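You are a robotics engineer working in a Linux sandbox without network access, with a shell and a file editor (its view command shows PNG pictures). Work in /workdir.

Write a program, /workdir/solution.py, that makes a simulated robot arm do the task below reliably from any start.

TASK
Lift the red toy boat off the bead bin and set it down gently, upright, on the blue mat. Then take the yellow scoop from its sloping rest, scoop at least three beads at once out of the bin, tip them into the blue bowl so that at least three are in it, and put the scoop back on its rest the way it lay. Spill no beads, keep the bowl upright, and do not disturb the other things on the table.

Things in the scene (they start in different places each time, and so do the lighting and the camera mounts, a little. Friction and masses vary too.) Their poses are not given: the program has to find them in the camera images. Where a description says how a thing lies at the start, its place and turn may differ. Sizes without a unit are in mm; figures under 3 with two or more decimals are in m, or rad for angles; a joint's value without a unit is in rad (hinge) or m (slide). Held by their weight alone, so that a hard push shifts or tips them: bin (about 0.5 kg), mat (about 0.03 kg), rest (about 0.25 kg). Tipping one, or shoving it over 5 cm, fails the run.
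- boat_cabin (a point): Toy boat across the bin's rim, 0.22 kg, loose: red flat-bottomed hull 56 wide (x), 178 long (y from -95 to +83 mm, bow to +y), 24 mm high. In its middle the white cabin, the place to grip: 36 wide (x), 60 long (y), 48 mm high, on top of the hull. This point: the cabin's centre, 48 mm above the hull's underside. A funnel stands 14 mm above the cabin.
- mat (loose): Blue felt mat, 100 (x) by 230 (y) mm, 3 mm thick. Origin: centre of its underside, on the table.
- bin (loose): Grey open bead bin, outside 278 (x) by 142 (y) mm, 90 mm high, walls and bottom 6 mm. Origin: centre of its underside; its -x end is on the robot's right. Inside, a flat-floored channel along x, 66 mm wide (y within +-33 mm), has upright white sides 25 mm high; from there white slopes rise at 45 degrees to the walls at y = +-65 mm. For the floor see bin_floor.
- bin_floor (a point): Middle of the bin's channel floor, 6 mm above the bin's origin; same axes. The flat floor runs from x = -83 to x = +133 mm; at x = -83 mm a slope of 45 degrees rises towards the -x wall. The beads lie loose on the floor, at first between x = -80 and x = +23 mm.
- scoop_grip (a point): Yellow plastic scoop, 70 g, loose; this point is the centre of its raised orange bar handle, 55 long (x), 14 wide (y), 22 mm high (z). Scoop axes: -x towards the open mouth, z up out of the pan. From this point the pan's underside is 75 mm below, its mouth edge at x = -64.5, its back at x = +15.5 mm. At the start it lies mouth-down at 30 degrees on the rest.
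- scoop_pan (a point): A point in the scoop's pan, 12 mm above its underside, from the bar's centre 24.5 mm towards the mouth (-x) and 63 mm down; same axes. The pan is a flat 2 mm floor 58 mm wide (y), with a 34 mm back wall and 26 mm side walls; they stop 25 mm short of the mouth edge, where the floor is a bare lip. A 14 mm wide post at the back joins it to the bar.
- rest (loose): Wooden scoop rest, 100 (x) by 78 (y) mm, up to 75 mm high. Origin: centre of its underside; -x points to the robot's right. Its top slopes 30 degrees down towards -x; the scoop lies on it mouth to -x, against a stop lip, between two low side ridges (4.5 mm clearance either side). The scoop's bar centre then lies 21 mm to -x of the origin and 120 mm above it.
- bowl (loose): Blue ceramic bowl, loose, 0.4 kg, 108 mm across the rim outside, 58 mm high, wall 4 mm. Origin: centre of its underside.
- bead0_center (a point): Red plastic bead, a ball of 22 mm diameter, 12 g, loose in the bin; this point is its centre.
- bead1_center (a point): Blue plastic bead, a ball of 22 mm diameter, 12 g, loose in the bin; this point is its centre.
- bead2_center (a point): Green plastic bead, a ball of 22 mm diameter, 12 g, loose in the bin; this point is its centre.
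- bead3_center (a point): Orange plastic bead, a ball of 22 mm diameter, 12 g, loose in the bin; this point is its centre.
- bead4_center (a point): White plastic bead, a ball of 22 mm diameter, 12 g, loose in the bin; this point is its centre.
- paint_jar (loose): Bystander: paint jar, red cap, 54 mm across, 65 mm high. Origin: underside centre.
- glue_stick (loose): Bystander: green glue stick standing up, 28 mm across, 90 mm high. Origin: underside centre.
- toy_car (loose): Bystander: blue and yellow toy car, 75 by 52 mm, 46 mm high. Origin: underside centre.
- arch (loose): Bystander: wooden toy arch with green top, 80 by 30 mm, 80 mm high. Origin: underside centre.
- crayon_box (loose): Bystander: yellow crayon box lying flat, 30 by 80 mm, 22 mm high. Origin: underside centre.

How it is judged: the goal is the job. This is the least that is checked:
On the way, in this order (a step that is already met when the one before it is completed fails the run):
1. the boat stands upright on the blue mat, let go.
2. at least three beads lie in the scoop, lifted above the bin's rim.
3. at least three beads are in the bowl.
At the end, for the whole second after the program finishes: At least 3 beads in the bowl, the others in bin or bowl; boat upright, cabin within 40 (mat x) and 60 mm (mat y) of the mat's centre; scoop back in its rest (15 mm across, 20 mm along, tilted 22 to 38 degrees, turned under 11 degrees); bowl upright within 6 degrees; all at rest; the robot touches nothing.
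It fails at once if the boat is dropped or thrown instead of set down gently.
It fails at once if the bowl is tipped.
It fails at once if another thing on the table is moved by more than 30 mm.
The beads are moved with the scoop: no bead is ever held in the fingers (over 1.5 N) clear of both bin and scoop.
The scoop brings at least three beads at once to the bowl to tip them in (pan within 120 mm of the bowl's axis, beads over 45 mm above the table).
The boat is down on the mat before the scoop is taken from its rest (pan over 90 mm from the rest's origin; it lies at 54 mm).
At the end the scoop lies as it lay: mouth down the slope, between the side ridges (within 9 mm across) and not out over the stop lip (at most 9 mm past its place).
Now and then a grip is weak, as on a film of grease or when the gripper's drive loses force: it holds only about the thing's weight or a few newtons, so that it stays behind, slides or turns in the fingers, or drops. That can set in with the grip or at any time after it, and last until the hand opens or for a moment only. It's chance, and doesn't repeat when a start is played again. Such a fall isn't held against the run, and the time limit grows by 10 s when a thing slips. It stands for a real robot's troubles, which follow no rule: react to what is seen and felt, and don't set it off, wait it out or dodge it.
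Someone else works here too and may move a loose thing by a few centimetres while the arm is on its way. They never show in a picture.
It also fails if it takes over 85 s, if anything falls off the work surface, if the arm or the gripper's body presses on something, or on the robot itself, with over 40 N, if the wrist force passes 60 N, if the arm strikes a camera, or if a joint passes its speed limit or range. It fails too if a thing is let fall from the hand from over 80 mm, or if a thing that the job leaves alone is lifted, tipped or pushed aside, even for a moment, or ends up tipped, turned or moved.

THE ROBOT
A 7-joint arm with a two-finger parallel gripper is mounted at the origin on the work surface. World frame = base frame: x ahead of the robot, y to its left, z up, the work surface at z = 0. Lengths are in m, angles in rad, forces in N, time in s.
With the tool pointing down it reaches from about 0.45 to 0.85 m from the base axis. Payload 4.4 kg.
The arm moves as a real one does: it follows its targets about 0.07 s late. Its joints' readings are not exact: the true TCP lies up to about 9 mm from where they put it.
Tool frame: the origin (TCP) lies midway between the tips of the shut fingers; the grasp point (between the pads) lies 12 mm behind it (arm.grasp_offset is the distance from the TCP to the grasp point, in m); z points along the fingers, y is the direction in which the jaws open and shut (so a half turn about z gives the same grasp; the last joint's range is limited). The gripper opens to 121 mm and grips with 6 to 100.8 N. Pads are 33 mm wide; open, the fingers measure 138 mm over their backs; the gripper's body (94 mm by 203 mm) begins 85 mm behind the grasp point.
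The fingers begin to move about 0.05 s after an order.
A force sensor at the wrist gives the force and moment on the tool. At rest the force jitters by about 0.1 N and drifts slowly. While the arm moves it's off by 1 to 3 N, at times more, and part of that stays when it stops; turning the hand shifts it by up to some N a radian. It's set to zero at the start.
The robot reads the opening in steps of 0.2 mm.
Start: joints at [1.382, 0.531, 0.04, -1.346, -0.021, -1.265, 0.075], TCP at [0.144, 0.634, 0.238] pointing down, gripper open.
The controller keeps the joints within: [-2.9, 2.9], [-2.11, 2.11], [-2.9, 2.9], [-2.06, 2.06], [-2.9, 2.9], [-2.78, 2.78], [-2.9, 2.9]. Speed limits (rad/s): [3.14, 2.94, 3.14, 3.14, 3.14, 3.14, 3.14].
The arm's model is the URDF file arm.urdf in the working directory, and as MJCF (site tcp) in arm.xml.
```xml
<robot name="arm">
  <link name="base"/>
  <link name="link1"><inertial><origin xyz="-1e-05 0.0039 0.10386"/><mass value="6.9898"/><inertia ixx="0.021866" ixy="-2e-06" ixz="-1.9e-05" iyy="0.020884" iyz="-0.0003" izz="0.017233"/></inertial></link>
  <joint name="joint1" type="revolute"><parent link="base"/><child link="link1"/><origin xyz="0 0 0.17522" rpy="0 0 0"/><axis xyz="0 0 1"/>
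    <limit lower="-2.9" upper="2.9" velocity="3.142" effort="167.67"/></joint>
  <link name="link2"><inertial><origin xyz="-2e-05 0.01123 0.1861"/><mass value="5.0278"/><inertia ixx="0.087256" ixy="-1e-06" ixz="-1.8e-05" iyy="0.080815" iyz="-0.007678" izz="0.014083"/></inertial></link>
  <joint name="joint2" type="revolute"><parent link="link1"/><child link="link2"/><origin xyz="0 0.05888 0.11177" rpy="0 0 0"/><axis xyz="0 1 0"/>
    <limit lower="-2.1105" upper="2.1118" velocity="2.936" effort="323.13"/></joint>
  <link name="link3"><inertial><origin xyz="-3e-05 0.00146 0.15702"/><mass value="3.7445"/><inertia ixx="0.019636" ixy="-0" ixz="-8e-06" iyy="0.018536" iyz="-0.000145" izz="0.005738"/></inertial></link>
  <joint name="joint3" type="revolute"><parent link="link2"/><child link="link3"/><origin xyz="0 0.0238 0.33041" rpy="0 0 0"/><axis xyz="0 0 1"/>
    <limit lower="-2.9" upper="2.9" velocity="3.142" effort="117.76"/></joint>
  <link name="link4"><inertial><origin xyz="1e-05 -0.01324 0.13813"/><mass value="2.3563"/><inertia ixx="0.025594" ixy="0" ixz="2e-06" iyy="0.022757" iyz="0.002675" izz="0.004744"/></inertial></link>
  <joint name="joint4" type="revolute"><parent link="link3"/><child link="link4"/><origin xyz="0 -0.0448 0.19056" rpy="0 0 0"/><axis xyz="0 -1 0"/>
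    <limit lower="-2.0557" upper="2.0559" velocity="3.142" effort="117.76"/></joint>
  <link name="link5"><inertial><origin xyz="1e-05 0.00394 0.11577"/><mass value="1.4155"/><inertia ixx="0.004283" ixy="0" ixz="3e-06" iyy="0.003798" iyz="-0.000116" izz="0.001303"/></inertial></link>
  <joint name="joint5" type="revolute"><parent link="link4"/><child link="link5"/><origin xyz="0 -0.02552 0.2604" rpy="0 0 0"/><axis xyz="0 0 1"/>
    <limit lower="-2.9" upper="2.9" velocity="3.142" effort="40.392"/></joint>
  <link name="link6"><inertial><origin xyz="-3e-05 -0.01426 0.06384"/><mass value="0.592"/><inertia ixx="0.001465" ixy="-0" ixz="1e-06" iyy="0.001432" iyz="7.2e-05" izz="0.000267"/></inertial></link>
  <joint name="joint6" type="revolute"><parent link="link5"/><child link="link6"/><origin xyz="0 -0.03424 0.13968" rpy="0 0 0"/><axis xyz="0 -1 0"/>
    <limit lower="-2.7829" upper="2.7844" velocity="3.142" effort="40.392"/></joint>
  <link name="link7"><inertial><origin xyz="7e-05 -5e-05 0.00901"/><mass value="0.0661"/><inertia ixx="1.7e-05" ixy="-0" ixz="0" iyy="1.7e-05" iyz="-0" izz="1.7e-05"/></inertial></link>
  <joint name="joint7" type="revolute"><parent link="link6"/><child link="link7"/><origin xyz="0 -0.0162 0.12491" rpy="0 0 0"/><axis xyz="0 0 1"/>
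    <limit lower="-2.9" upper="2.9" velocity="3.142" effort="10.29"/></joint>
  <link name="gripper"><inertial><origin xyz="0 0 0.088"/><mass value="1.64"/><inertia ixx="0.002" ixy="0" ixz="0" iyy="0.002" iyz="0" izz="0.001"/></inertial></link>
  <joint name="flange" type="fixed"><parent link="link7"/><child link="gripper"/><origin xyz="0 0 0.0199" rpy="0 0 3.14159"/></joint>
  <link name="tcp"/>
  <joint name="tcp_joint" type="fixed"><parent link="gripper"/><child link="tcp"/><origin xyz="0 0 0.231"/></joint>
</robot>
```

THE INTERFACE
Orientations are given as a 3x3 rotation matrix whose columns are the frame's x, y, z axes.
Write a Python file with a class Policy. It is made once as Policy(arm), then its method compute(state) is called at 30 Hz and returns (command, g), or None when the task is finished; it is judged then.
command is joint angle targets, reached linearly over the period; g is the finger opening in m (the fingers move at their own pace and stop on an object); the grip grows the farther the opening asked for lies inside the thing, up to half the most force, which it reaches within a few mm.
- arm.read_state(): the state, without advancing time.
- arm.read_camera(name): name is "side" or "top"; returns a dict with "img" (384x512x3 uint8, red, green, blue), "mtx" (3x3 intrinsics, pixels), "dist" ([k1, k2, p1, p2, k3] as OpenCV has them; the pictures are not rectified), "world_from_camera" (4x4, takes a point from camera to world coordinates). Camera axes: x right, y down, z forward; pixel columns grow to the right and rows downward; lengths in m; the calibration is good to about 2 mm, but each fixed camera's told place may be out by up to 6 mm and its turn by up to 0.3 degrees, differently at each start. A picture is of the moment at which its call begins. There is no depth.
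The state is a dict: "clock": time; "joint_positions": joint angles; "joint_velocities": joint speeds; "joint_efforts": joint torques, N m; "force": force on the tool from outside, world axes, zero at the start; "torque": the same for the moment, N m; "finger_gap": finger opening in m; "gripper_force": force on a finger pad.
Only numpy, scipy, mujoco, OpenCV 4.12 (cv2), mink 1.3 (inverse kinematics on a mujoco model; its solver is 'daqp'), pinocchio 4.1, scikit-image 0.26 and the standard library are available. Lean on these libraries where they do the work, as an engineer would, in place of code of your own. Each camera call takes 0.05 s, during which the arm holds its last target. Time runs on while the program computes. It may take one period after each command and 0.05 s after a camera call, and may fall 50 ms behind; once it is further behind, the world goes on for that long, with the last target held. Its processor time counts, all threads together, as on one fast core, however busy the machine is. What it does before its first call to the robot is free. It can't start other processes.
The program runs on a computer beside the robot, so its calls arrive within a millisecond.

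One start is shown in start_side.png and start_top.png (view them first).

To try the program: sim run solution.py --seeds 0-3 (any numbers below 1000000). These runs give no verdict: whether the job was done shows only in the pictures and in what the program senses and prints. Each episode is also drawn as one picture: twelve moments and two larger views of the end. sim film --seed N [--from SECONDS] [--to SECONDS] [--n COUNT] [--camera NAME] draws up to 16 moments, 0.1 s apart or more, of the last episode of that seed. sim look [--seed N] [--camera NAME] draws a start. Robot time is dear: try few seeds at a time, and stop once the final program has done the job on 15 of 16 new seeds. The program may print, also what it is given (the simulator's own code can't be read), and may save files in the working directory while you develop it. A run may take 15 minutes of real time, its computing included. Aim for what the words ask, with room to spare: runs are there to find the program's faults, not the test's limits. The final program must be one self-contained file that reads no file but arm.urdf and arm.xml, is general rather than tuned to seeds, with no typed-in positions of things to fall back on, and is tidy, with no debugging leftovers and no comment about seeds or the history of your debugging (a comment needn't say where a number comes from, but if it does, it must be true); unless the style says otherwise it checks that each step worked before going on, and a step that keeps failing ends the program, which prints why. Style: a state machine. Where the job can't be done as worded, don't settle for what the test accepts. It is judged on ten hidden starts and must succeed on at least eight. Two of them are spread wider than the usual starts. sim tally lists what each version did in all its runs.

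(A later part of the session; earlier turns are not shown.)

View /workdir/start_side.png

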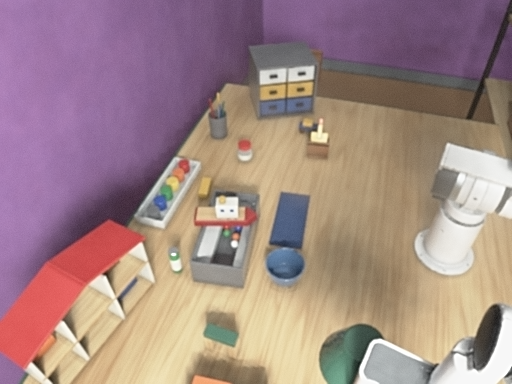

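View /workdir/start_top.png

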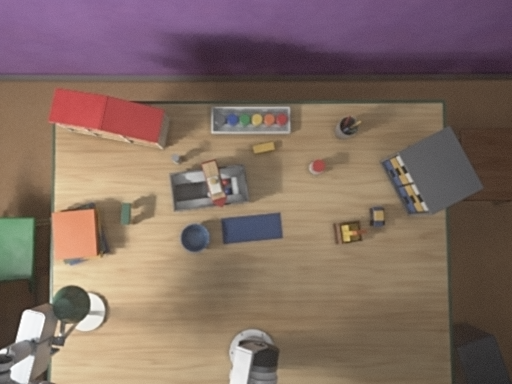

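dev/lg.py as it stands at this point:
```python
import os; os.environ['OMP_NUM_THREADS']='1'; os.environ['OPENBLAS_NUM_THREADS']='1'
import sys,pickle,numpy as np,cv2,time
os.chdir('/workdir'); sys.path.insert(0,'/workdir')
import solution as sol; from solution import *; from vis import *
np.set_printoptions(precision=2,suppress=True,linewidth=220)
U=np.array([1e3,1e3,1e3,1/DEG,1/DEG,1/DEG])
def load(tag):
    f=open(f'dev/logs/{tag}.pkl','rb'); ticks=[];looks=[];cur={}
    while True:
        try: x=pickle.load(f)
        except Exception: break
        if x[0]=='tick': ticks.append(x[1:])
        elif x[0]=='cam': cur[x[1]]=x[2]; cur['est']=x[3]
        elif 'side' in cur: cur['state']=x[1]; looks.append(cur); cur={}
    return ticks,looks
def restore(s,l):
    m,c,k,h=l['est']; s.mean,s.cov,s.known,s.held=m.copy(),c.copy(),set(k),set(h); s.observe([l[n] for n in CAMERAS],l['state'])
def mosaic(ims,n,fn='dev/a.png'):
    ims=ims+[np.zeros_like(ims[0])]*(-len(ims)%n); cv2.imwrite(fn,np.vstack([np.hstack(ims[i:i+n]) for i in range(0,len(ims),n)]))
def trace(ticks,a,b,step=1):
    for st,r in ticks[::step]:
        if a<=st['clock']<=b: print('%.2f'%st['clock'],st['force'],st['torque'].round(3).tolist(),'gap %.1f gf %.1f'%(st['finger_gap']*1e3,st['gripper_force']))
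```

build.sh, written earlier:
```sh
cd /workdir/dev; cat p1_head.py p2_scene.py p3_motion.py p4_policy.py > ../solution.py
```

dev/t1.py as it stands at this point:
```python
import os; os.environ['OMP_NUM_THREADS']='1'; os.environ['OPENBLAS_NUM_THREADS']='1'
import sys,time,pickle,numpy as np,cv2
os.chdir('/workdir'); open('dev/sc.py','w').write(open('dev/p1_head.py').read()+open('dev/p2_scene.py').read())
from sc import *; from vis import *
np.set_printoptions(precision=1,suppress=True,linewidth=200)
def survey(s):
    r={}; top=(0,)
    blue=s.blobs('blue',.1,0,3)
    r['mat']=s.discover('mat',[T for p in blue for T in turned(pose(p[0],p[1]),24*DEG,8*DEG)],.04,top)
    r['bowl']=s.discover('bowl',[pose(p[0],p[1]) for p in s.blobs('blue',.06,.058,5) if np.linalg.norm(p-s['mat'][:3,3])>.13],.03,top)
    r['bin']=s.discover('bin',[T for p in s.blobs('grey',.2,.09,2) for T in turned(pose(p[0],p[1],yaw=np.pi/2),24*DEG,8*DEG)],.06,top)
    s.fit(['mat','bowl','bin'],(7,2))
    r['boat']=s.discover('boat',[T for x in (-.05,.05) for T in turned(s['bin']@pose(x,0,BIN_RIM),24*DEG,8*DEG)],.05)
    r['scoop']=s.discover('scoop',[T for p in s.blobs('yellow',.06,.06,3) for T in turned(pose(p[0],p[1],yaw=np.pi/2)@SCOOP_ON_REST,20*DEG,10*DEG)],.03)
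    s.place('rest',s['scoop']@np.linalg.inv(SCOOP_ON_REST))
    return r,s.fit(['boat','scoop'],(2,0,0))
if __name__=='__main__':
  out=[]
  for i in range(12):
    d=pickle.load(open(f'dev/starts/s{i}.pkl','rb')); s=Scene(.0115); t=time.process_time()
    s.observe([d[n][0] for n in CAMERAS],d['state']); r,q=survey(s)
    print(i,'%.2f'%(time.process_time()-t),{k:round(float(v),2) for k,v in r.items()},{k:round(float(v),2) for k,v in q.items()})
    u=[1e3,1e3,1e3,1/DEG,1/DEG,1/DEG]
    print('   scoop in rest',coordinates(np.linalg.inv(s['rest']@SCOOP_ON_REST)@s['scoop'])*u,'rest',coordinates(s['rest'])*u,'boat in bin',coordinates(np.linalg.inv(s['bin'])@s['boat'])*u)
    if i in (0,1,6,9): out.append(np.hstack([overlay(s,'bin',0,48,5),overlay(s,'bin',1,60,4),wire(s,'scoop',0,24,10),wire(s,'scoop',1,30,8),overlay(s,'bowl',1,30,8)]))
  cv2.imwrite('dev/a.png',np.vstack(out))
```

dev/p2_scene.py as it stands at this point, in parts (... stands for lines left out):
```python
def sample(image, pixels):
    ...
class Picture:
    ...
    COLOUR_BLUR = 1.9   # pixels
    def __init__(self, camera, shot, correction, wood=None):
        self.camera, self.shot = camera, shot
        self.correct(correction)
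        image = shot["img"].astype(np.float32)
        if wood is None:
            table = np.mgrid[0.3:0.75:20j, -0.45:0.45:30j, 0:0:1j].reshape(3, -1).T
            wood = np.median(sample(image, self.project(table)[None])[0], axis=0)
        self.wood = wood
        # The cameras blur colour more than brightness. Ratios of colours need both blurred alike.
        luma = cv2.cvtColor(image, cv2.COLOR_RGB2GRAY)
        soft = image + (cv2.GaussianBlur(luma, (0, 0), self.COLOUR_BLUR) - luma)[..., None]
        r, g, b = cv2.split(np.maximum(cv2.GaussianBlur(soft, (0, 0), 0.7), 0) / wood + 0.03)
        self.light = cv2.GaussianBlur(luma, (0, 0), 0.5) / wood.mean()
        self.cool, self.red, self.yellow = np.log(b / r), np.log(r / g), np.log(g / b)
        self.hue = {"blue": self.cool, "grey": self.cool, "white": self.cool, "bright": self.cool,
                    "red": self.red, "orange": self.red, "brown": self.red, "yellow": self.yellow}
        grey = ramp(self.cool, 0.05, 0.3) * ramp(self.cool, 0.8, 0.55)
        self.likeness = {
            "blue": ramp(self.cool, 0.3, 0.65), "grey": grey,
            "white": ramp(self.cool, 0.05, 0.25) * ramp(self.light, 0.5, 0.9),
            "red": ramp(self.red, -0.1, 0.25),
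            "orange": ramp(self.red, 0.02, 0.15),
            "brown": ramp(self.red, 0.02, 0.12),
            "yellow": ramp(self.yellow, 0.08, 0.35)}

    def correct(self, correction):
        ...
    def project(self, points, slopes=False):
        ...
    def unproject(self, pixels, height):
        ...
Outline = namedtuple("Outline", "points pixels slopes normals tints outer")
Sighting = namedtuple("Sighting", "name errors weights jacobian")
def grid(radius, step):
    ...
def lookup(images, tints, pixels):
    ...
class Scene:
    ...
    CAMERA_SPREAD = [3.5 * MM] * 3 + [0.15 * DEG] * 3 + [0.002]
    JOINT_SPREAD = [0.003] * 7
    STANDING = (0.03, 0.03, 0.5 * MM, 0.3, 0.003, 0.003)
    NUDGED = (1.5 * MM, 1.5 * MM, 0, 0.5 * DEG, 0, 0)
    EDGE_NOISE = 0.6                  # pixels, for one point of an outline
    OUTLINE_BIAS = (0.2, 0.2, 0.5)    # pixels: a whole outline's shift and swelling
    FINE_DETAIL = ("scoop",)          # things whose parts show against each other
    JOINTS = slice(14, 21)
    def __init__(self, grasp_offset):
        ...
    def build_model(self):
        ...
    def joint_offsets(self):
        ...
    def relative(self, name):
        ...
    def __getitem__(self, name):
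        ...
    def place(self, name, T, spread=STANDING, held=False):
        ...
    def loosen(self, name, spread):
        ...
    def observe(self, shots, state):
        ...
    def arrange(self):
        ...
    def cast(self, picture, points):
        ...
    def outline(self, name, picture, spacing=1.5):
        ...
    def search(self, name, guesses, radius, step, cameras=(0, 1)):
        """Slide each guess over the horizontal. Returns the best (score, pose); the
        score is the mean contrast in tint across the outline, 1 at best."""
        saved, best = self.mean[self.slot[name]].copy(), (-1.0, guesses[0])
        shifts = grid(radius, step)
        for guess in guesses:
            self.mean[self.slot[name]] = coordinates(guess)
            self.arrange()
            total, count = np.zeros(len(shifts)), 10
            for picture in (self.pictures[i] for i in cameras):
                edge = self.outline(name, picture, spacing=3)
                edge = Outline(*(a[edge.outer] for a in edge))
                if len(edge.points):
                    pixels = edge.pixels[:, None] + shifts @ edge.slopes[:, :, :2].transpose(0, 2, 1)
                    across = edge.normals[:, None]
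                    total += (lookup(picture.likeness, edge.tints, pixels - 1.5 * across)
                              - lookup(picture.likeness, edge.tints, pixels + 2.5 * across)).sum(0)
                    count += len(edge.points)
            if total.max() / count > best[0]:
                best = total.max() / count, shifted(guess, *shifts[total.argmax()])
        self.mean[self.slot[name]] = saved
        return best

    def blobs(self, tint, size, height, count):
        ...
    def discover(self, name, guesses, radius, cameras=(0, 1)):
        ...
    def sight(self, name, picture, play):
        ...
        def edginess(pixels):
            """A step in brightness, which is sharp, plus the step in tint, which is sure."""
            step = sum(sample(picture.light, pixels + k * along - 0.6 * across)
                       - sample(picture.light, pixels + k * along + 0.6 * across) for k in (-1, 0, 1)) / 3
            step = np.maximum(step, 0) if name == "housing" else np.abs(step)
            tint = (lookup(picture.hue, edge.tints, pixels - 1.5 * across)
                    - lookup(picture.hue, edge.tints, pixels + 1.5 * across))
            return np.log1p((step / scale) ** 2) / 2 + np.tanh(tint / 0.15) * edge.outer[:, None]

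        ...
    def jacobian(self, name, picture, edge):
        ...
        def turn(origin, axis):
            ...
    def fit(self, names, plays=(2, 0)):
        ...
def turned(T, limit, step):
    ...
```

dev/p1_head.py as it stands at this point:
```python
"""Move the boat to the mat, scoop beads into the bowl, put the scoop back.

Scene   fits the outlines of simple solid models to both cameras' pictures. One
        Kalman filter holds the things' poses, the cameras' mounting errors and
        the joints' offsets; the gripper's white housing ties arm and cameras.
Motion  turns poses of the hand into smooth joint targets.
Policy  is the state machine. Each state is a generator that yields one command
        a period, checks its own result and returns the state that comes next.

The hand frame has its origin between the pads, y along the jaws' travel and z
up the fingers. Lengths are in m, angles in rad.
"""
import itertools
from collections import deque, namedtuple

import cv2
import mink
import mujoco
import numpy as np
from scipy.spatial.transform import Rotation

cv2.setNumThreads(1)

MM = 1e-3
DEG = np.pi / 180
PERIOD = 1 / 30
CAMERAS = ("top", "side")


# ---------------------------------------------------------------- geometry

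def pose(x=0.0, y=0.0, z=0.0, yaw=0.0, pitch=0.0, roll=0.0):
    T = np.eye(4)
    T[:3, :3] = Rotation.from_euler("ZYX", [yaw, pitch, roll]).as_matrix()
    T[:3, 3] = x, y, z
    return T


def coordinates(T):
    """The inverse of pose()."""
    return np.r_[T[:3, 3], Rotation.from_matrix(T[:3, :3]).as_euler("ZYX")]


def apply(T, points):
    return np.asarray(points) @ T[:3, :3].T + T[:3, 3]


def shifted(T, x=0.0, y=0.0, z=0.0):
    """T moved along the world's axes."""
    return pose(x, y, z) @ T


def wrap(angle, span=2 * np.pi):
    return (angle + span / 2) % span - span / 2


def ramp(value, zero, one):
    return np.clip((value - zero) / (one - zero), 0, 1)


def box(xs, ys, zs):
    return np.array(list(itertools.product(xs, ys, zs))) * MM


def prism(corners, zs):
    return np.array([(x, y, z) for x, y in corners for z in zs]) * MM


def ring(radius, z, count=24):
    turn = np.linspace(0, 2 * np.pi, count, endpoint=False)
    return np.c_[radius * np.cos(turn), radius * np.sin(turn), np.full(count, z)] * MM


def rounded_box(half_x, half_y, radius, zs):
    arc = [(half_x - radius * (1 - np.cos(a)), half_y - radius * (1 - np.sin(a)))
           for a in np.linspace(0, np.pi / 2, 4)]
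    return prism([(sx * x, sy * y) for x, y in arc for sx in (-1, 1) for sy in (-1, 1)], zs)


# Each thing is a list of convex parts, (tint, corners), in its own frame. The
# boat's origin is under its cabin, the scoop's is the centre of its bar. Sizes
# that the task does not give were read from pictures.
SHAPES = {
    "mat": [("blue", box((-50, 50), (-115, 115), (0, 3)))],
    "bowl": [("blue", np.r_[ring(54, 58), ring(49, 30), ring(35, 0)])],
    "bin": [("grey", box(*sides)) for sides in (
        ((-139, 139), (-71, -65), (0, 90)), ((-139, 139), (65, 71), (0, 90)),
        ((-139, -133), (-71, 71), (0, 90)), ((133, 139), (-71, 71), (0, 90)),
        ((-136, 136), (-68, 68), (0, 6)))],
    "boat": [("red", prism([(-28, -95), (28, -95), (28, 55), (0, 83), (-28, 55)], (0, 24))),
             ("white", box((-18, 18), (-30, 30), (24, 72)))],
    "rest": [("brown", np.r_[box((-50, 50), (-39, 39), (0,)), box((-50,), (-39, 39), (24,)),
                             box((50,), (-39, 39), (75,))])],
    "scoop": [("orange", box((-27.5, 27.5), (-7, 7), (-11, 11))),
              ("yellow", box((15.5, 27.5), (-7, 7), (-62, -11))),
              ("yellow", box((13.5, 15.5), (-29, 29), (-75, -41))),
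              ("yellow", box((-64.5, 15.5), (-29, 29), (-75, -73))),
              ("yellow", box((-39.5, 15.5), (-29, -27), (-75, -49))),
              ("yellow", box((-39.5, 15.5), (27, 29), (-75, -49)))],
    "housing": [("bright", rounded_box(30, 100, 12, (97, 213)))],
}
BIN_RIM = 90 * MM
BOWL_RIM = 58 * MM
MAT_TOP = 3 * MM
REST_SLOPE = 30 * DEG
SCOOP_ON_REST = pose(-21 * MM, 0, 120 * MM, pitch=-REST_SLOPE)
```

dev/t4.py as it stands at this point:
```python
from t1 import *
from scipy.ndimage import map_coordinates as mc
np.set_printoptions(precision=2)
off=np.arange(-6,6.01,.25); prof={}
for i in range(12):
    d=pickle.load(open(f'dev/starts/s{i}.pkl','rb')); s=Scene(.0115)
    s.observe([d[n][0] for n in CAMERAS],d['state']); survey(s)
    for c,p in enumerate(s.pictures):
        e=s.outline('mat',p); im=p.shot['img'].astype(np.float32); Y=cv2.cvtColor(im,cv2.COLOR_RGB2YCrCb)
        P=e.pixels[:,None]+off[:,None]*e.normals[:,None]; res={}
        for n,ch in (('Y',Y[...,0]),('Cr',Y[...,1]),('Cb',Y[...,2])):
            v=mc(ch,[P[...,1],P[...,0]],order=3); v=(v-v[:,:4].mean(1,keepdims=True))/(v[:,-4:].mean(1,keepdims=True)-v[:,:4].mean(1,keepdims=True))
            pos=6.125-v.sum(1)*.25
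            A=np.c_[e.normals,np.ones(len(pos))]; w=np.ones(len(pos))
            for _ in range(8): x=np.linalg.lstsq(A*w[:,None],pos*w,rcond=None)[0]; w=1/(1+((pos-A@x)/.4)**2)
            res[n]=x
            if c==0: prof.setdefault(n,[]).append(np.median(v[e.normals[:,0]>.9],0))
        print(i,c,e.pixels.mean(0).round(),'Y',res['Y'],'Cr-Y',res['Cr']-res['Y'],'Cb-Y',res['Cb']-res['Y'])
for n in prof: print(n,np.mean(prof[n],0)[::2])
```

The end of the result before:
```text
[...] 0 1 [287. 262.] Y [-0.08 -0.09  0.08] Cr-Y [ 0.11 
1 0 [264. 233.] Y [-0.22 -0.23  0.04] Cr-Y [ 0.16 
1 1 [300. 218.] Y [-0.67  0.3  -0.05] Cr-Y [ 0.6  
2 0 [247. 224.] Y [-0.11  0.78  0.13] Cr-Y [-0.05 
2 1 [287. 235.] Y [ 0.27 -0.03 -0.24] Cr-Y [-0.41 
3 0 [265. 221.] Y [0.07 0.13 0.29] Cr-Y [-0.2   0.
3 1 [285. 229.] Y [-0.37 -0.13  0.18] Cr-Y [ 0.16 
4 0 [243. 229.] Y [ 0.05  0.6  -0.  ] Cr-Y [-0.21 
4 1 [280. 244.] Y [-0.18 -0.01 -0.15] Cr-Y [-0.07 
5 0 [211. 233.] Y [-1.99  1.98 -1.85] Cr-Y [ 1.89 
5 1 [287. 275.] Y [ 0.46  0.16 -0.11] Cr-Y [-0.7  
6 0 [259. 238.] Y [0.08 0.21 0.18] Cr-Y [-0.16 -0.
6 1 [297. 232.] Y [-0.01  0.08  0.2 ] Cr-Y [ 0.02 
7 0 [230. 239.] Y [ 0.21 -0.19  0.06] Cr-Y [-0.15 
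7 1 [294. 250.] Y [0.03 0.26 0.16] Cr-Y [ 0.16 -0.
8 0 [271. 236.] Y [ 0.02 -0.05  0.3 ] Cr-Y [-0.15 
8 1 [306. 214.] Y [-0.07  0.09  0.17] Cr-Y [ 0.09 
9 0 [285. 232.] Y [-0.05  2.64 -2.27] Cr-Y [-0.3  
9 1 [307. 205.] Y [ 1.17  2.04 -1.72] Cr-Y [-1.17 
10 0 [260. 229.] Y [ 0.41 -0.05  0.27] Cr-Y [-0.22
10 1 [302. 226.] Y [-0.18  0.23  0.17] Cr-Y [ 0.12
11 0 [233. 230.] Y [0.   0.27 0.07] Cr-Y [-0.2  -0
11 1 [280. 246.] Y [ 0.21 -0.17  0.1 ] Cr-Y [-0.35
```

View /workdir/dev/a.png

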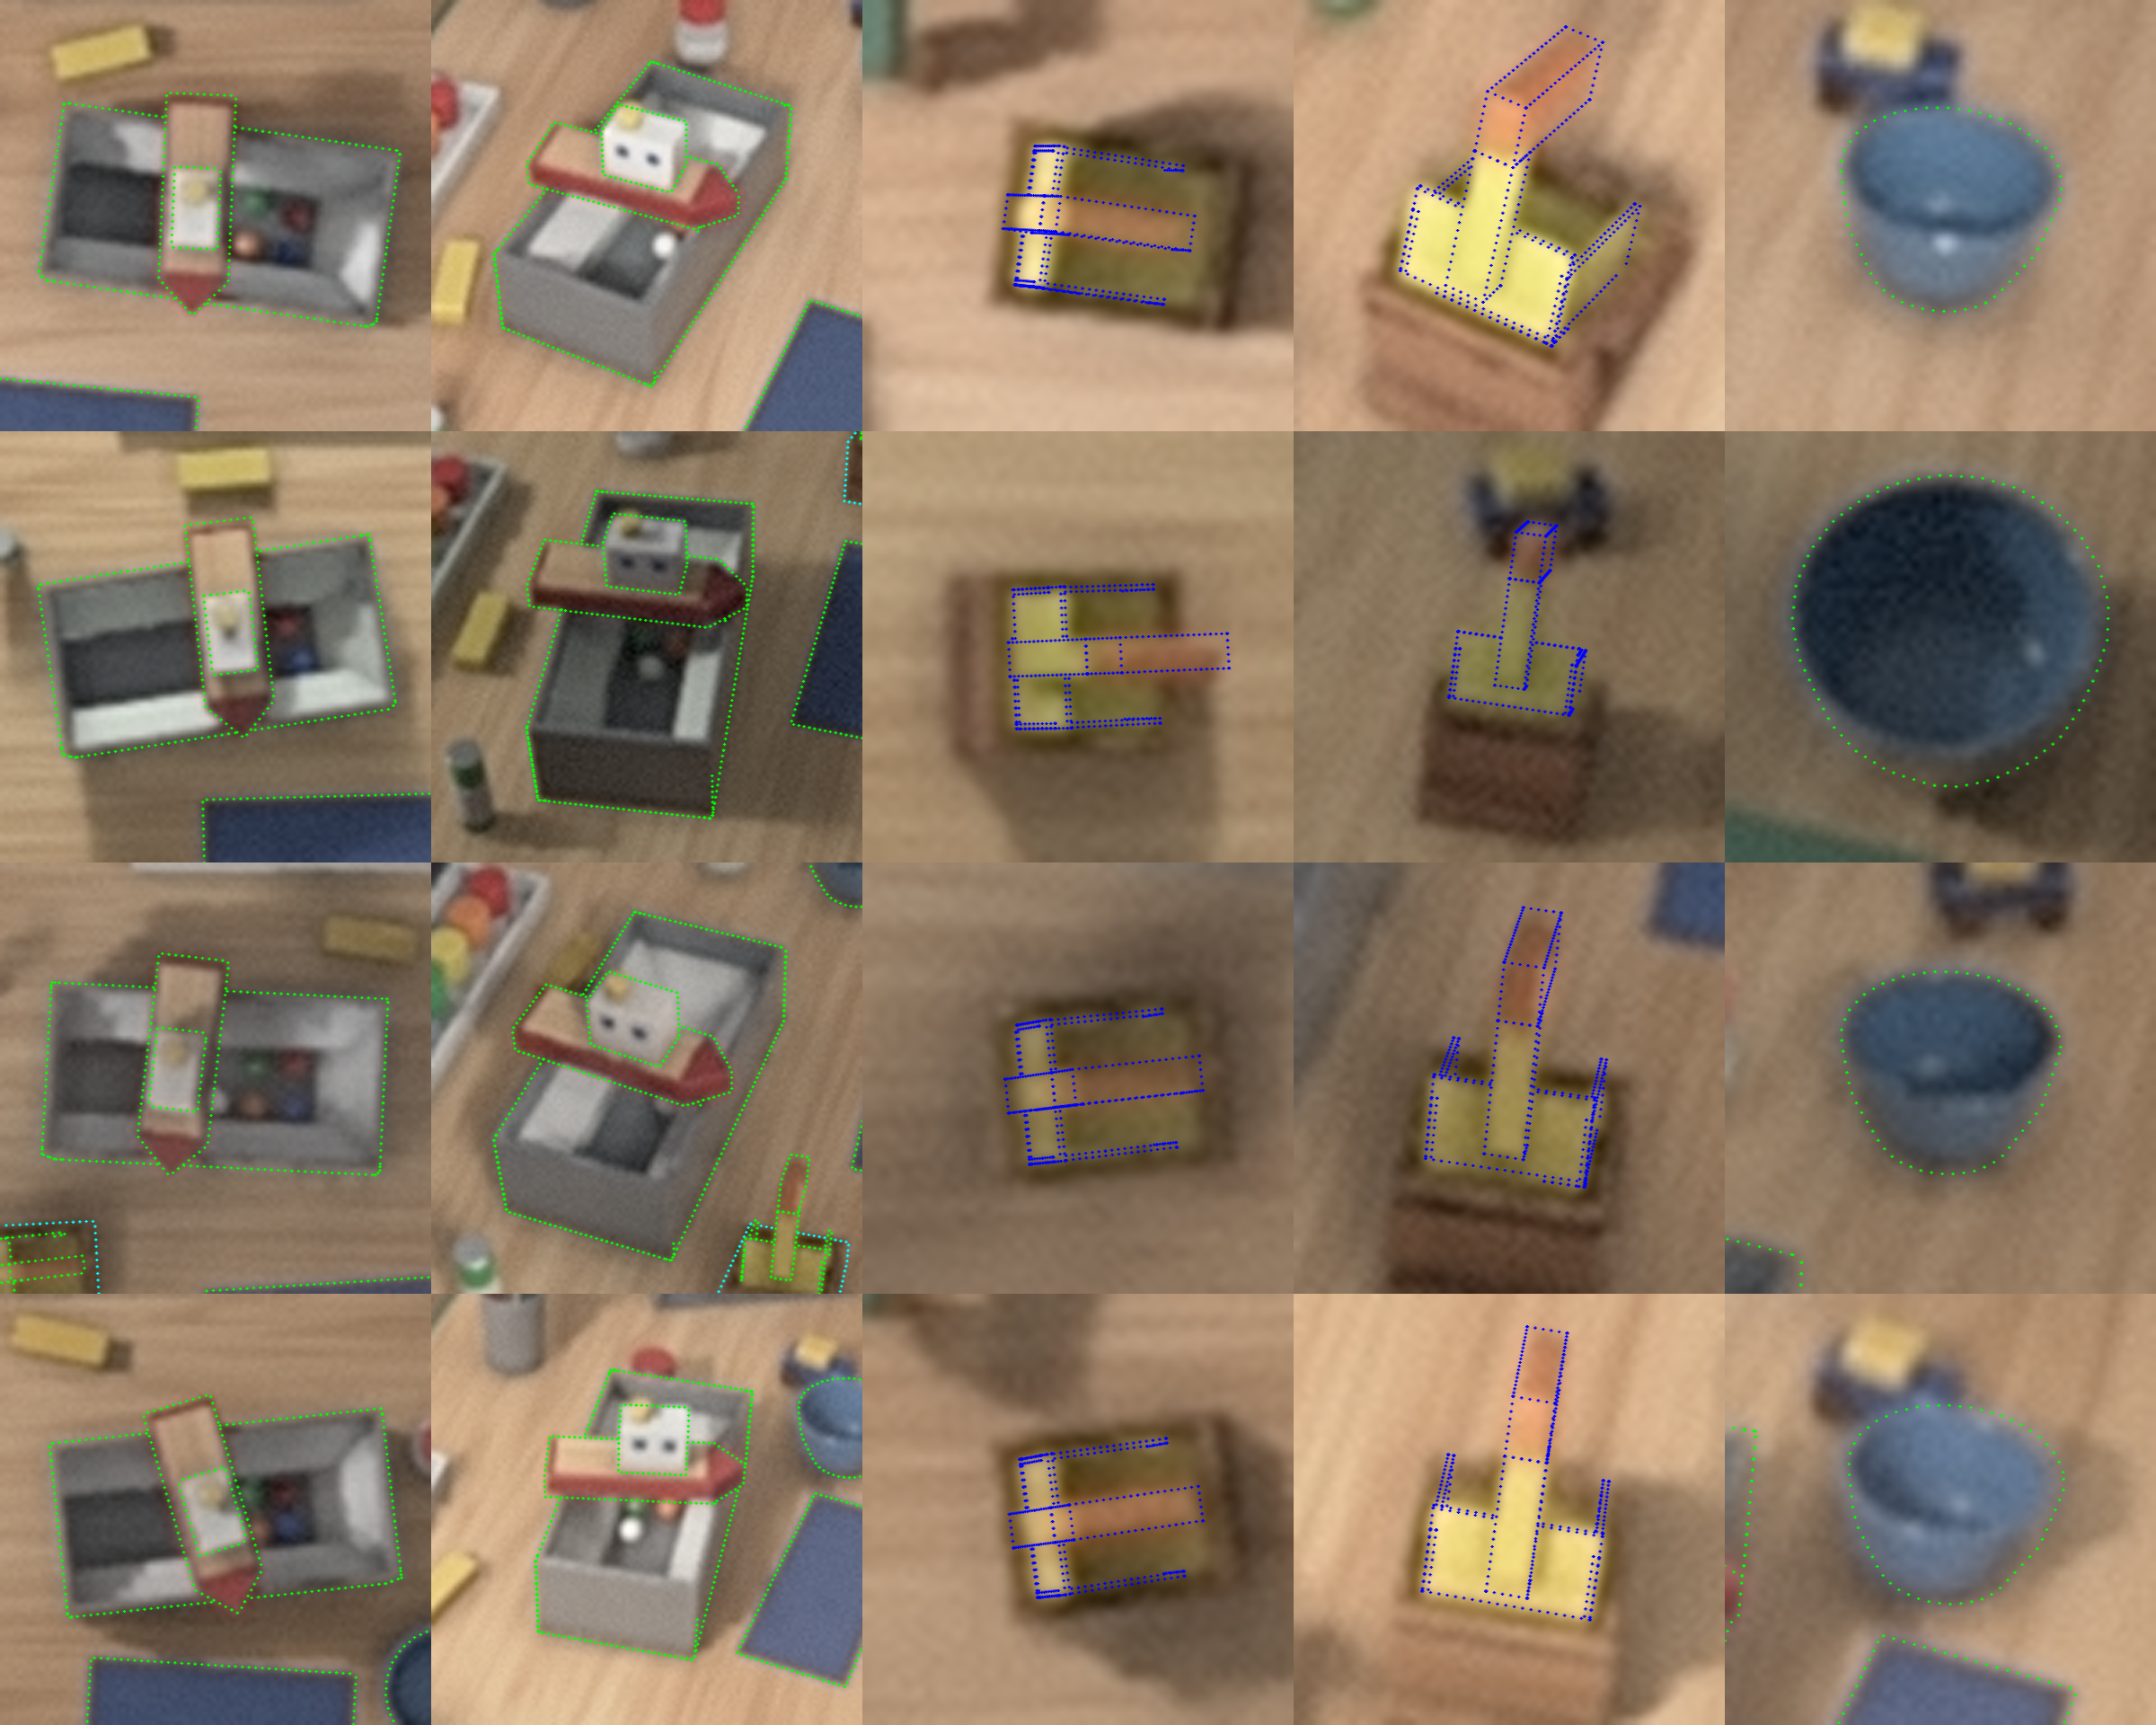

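```bash
cd /workdir/dev; python - <<'E'
s=open('p2_scene.py').read()
s=s.replace('pixels - 1.5 * across)\n                              - lookup(picture.likeness, edge.tints, pixels + 2.5 * across)','pixels - inset * across)\n                              - lookup(picture.likeness, edge.tints, pixels + 2.5 * across)')
s=s.replace("        shifts = grid(radius, step)\n","        shifts, inset = grid(radius, step), 1.5 if name in (\"boat\", \"scoop\") else 2.5\n")
s=s.replace('ramp(self.cool, 0.3, 0.65)','ramp(self.cool, 0.15, 0.6)')
open('p2_scene.py','w').write(s)
s=open('p1_head.py').read()
a=s.index('    "rest": ['); b=s.index('    "scoop": [')
s=s[:a]+'''    "rest": [("brown", box((-50, 50), (-39, 39), (0, 10))),
             ("brown", np.r_[box((-46, 38), (-39, 39), (10,)), box((-46,), (-39, 39), (19,)),
                             box((38,), (-39, 39), (67,))])],
'''+s[b:]
open('p1_head.py','w').write(s)
E
sh build.sh; python t1.py | grep mat; python t4.py | cut -c1-42 | head -24 | paste - - - -
cat > t6.py <<'E'
from t1 import *
import lg
out=[]
for i in (0,2,6,9,7,3):
    d=pickle.load(open(f'dev/starts/s{i}.pkl','rb')); s=Scene(.0115)
    s.observe([d[n][0] for n in CAMERAS],d['state']); survey(s); s.place('rest',s['scoop']@np.linalg.inv(SCOOP_ON_REST))
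    out+=[wire(s,'rest',1,27,9) if i not in (7,3) else wire(s,'rest',1,18,27//2)[:486,:486],wire(s,'rest',0,18,13)]
    if i==0: s0=s
T,L=lg.load('a_0'); s=s0; s.known.discard('scoop'); s.observe([L[11][n] for n in CAMERAS],L[11]['state'])
out+=[wire(s,'rest',1,27,9),wire(s,'rest',1,27,9,[]),wire(s,'rest',0,18,13),wire(s,'rest',0,18,13,[])]
lg.mosaic([cv2.resize(o,(486,486)) for o in out],4)
E
python t6.py
```

View /workdir/dev/a.png

```text
0 0.26 {'mat': 0.75, 'bowl': 0.74, 'bin': 0.7, 'boat': 0.44, 'scoop': 0.63} {'boat': 0.8, 'scoop': 0.82}
1 0.25 {'mat': 0.8, 'bowl': 0.75, 'bin': 0.72, 'boat': 0.43, 'scoop': 0.62} {'boat': 0.8, 'scoop': 0.8}
2 0.24 {'mat': 0.8, 'bowl': 0.75, 'bin': 0.71, 'boat': 0.46, 'scoop': 0.55} {'boat': 0.83, 'scoop': 0.84}
3 0.24 {'mat': 0.76, 'bowl': 0.71, 'bin': 0.65, 'boat': 0.43, 'scoop': 0.52} {'boat': 0.81, 'scoop': 0.83}
4 0.24 {'mat': 0.76, 'bowl': 0.72, 'bin': 0.65, 'boat': 0.42, 'scoop': 0.46} {'boat': 0.81, 'scoop': 0.85}
5 0.25 {'mat': 0.79, 'bowl': 0.74, 'bin': 0.7, 'boat': 0.38, 'scoop': 0.63} {'boat': 0.77, 'scoop': 0.78}
6 0.25 {'mat': 0.73, 'bowl': 0.55, 'bin': 0.65, 'boat': 0.38, 'scoop': 0.58} {'boat': 0.77, 'scoop': 0.86}
7 0.25 {'mat': 0.78, 'bowl': 0.74, 'bin': 0.71, 'boat': 0.44, 'scoop': 0.5} {'boat': 0.83, 'scoop': 0.82}
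8 0.26 {'mat': 0.79, 'bowl': 0.74, 'bin': 0.69, 'boat': 0.39, 'scoop': 0.52} {'boat': 0.84, 'scoop': 0.86}
9 0.26 {'mat': 0.78, 'bowl': 0.75, 'bin': 0.69, 'boat': 0.41, 'scoop': 0.54} {'boat': 0.83, 'scoop': 0.8}
10 0.26 {'mat': 0.73, 'bowl': 0.53, 'bin': 0.68, 'boat': 0.38, 'scoop': 0.46} {'boat': 0.81, 'scoop': 0.9}
11 0.25 {'mat': 0.81, 'bowl': 0.74, 'bin': 0.71, 'boat': 0.4, 'scoop': 0.45} {'boat': 0.79, 'scoop': 0.89}
0 0 [221. 232.] Y [-0.12  0.02  0.09] Cr-Y	0 1 [287. 262.] Y [-0.07 -0.08  0.09] Cr-Y	1 0 [264. 233.] Y [-0.25 -0.24  0.04] Cr-Y	1 1 [300. 218.] Y [-0.62  0.24 -0.03] Cr-Y
2 0 [247. 224.] Y [-0.04  0.73  0.1 ] Cr-Y	2 1 [287. 235.] Y [ 0.37  0.05 -0.15] Cr-Y	3 0 [265. 221.] Y [0.06 0.11 0.29] Cr-Y [-	3 1 [285. 229.] Y [-0.36 -0.14  0.19] Cr-Y
4 0 [243. 229.] Y [0.06 0.61 0.01] Cr-Y [-	4 1 [280. 244.] Y [-0.19  0.01 -0.17] Cr-Y	5 0 [212. 233.] Y [-2.07  1.99 -1.88] Cr-Y	5 1 [287. 275.] Y [ 0.5   0.11 -0.14] Cr-Y
6 0 [259. 238.] Y [0.07 0.22 0.18] Cr-Y [-	6 1 [297. 232.] Y [-0.01  0.07  0.21] Cr-Y	7 0 [230. 239.] Y [ 0.21 -0.2   0.05] Cr-Y	7 1 [294. 250.] Y [0.05 0.26 0.17] Cr-Y [ 
8 0 [271. 236.] Y [ 0.01 -0.05  0.3 ] Cr-Y	8 1 [306. 214.] Y [-0.06  0.08  0.17] Cr-Y	9 0 [286. 232.] Y [ 0.66  2.39 -2.05] Cr-Y	9 1 [307. 205.] Y [-0.99  2.34  0.22] Cr-Y
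10 0 [260. 229.] Y [ 0.39 -0.05  0.28] Cr-	10 1 [302. 226.] Y [-0.19  0.2   0.18] Cr-	11 0 [233. 230.] Y [-0.01  0.27  0.06] Cr-	11 1 [280. 246.] Y [ 0.22 -0.18  0.1 ] Cr-
```

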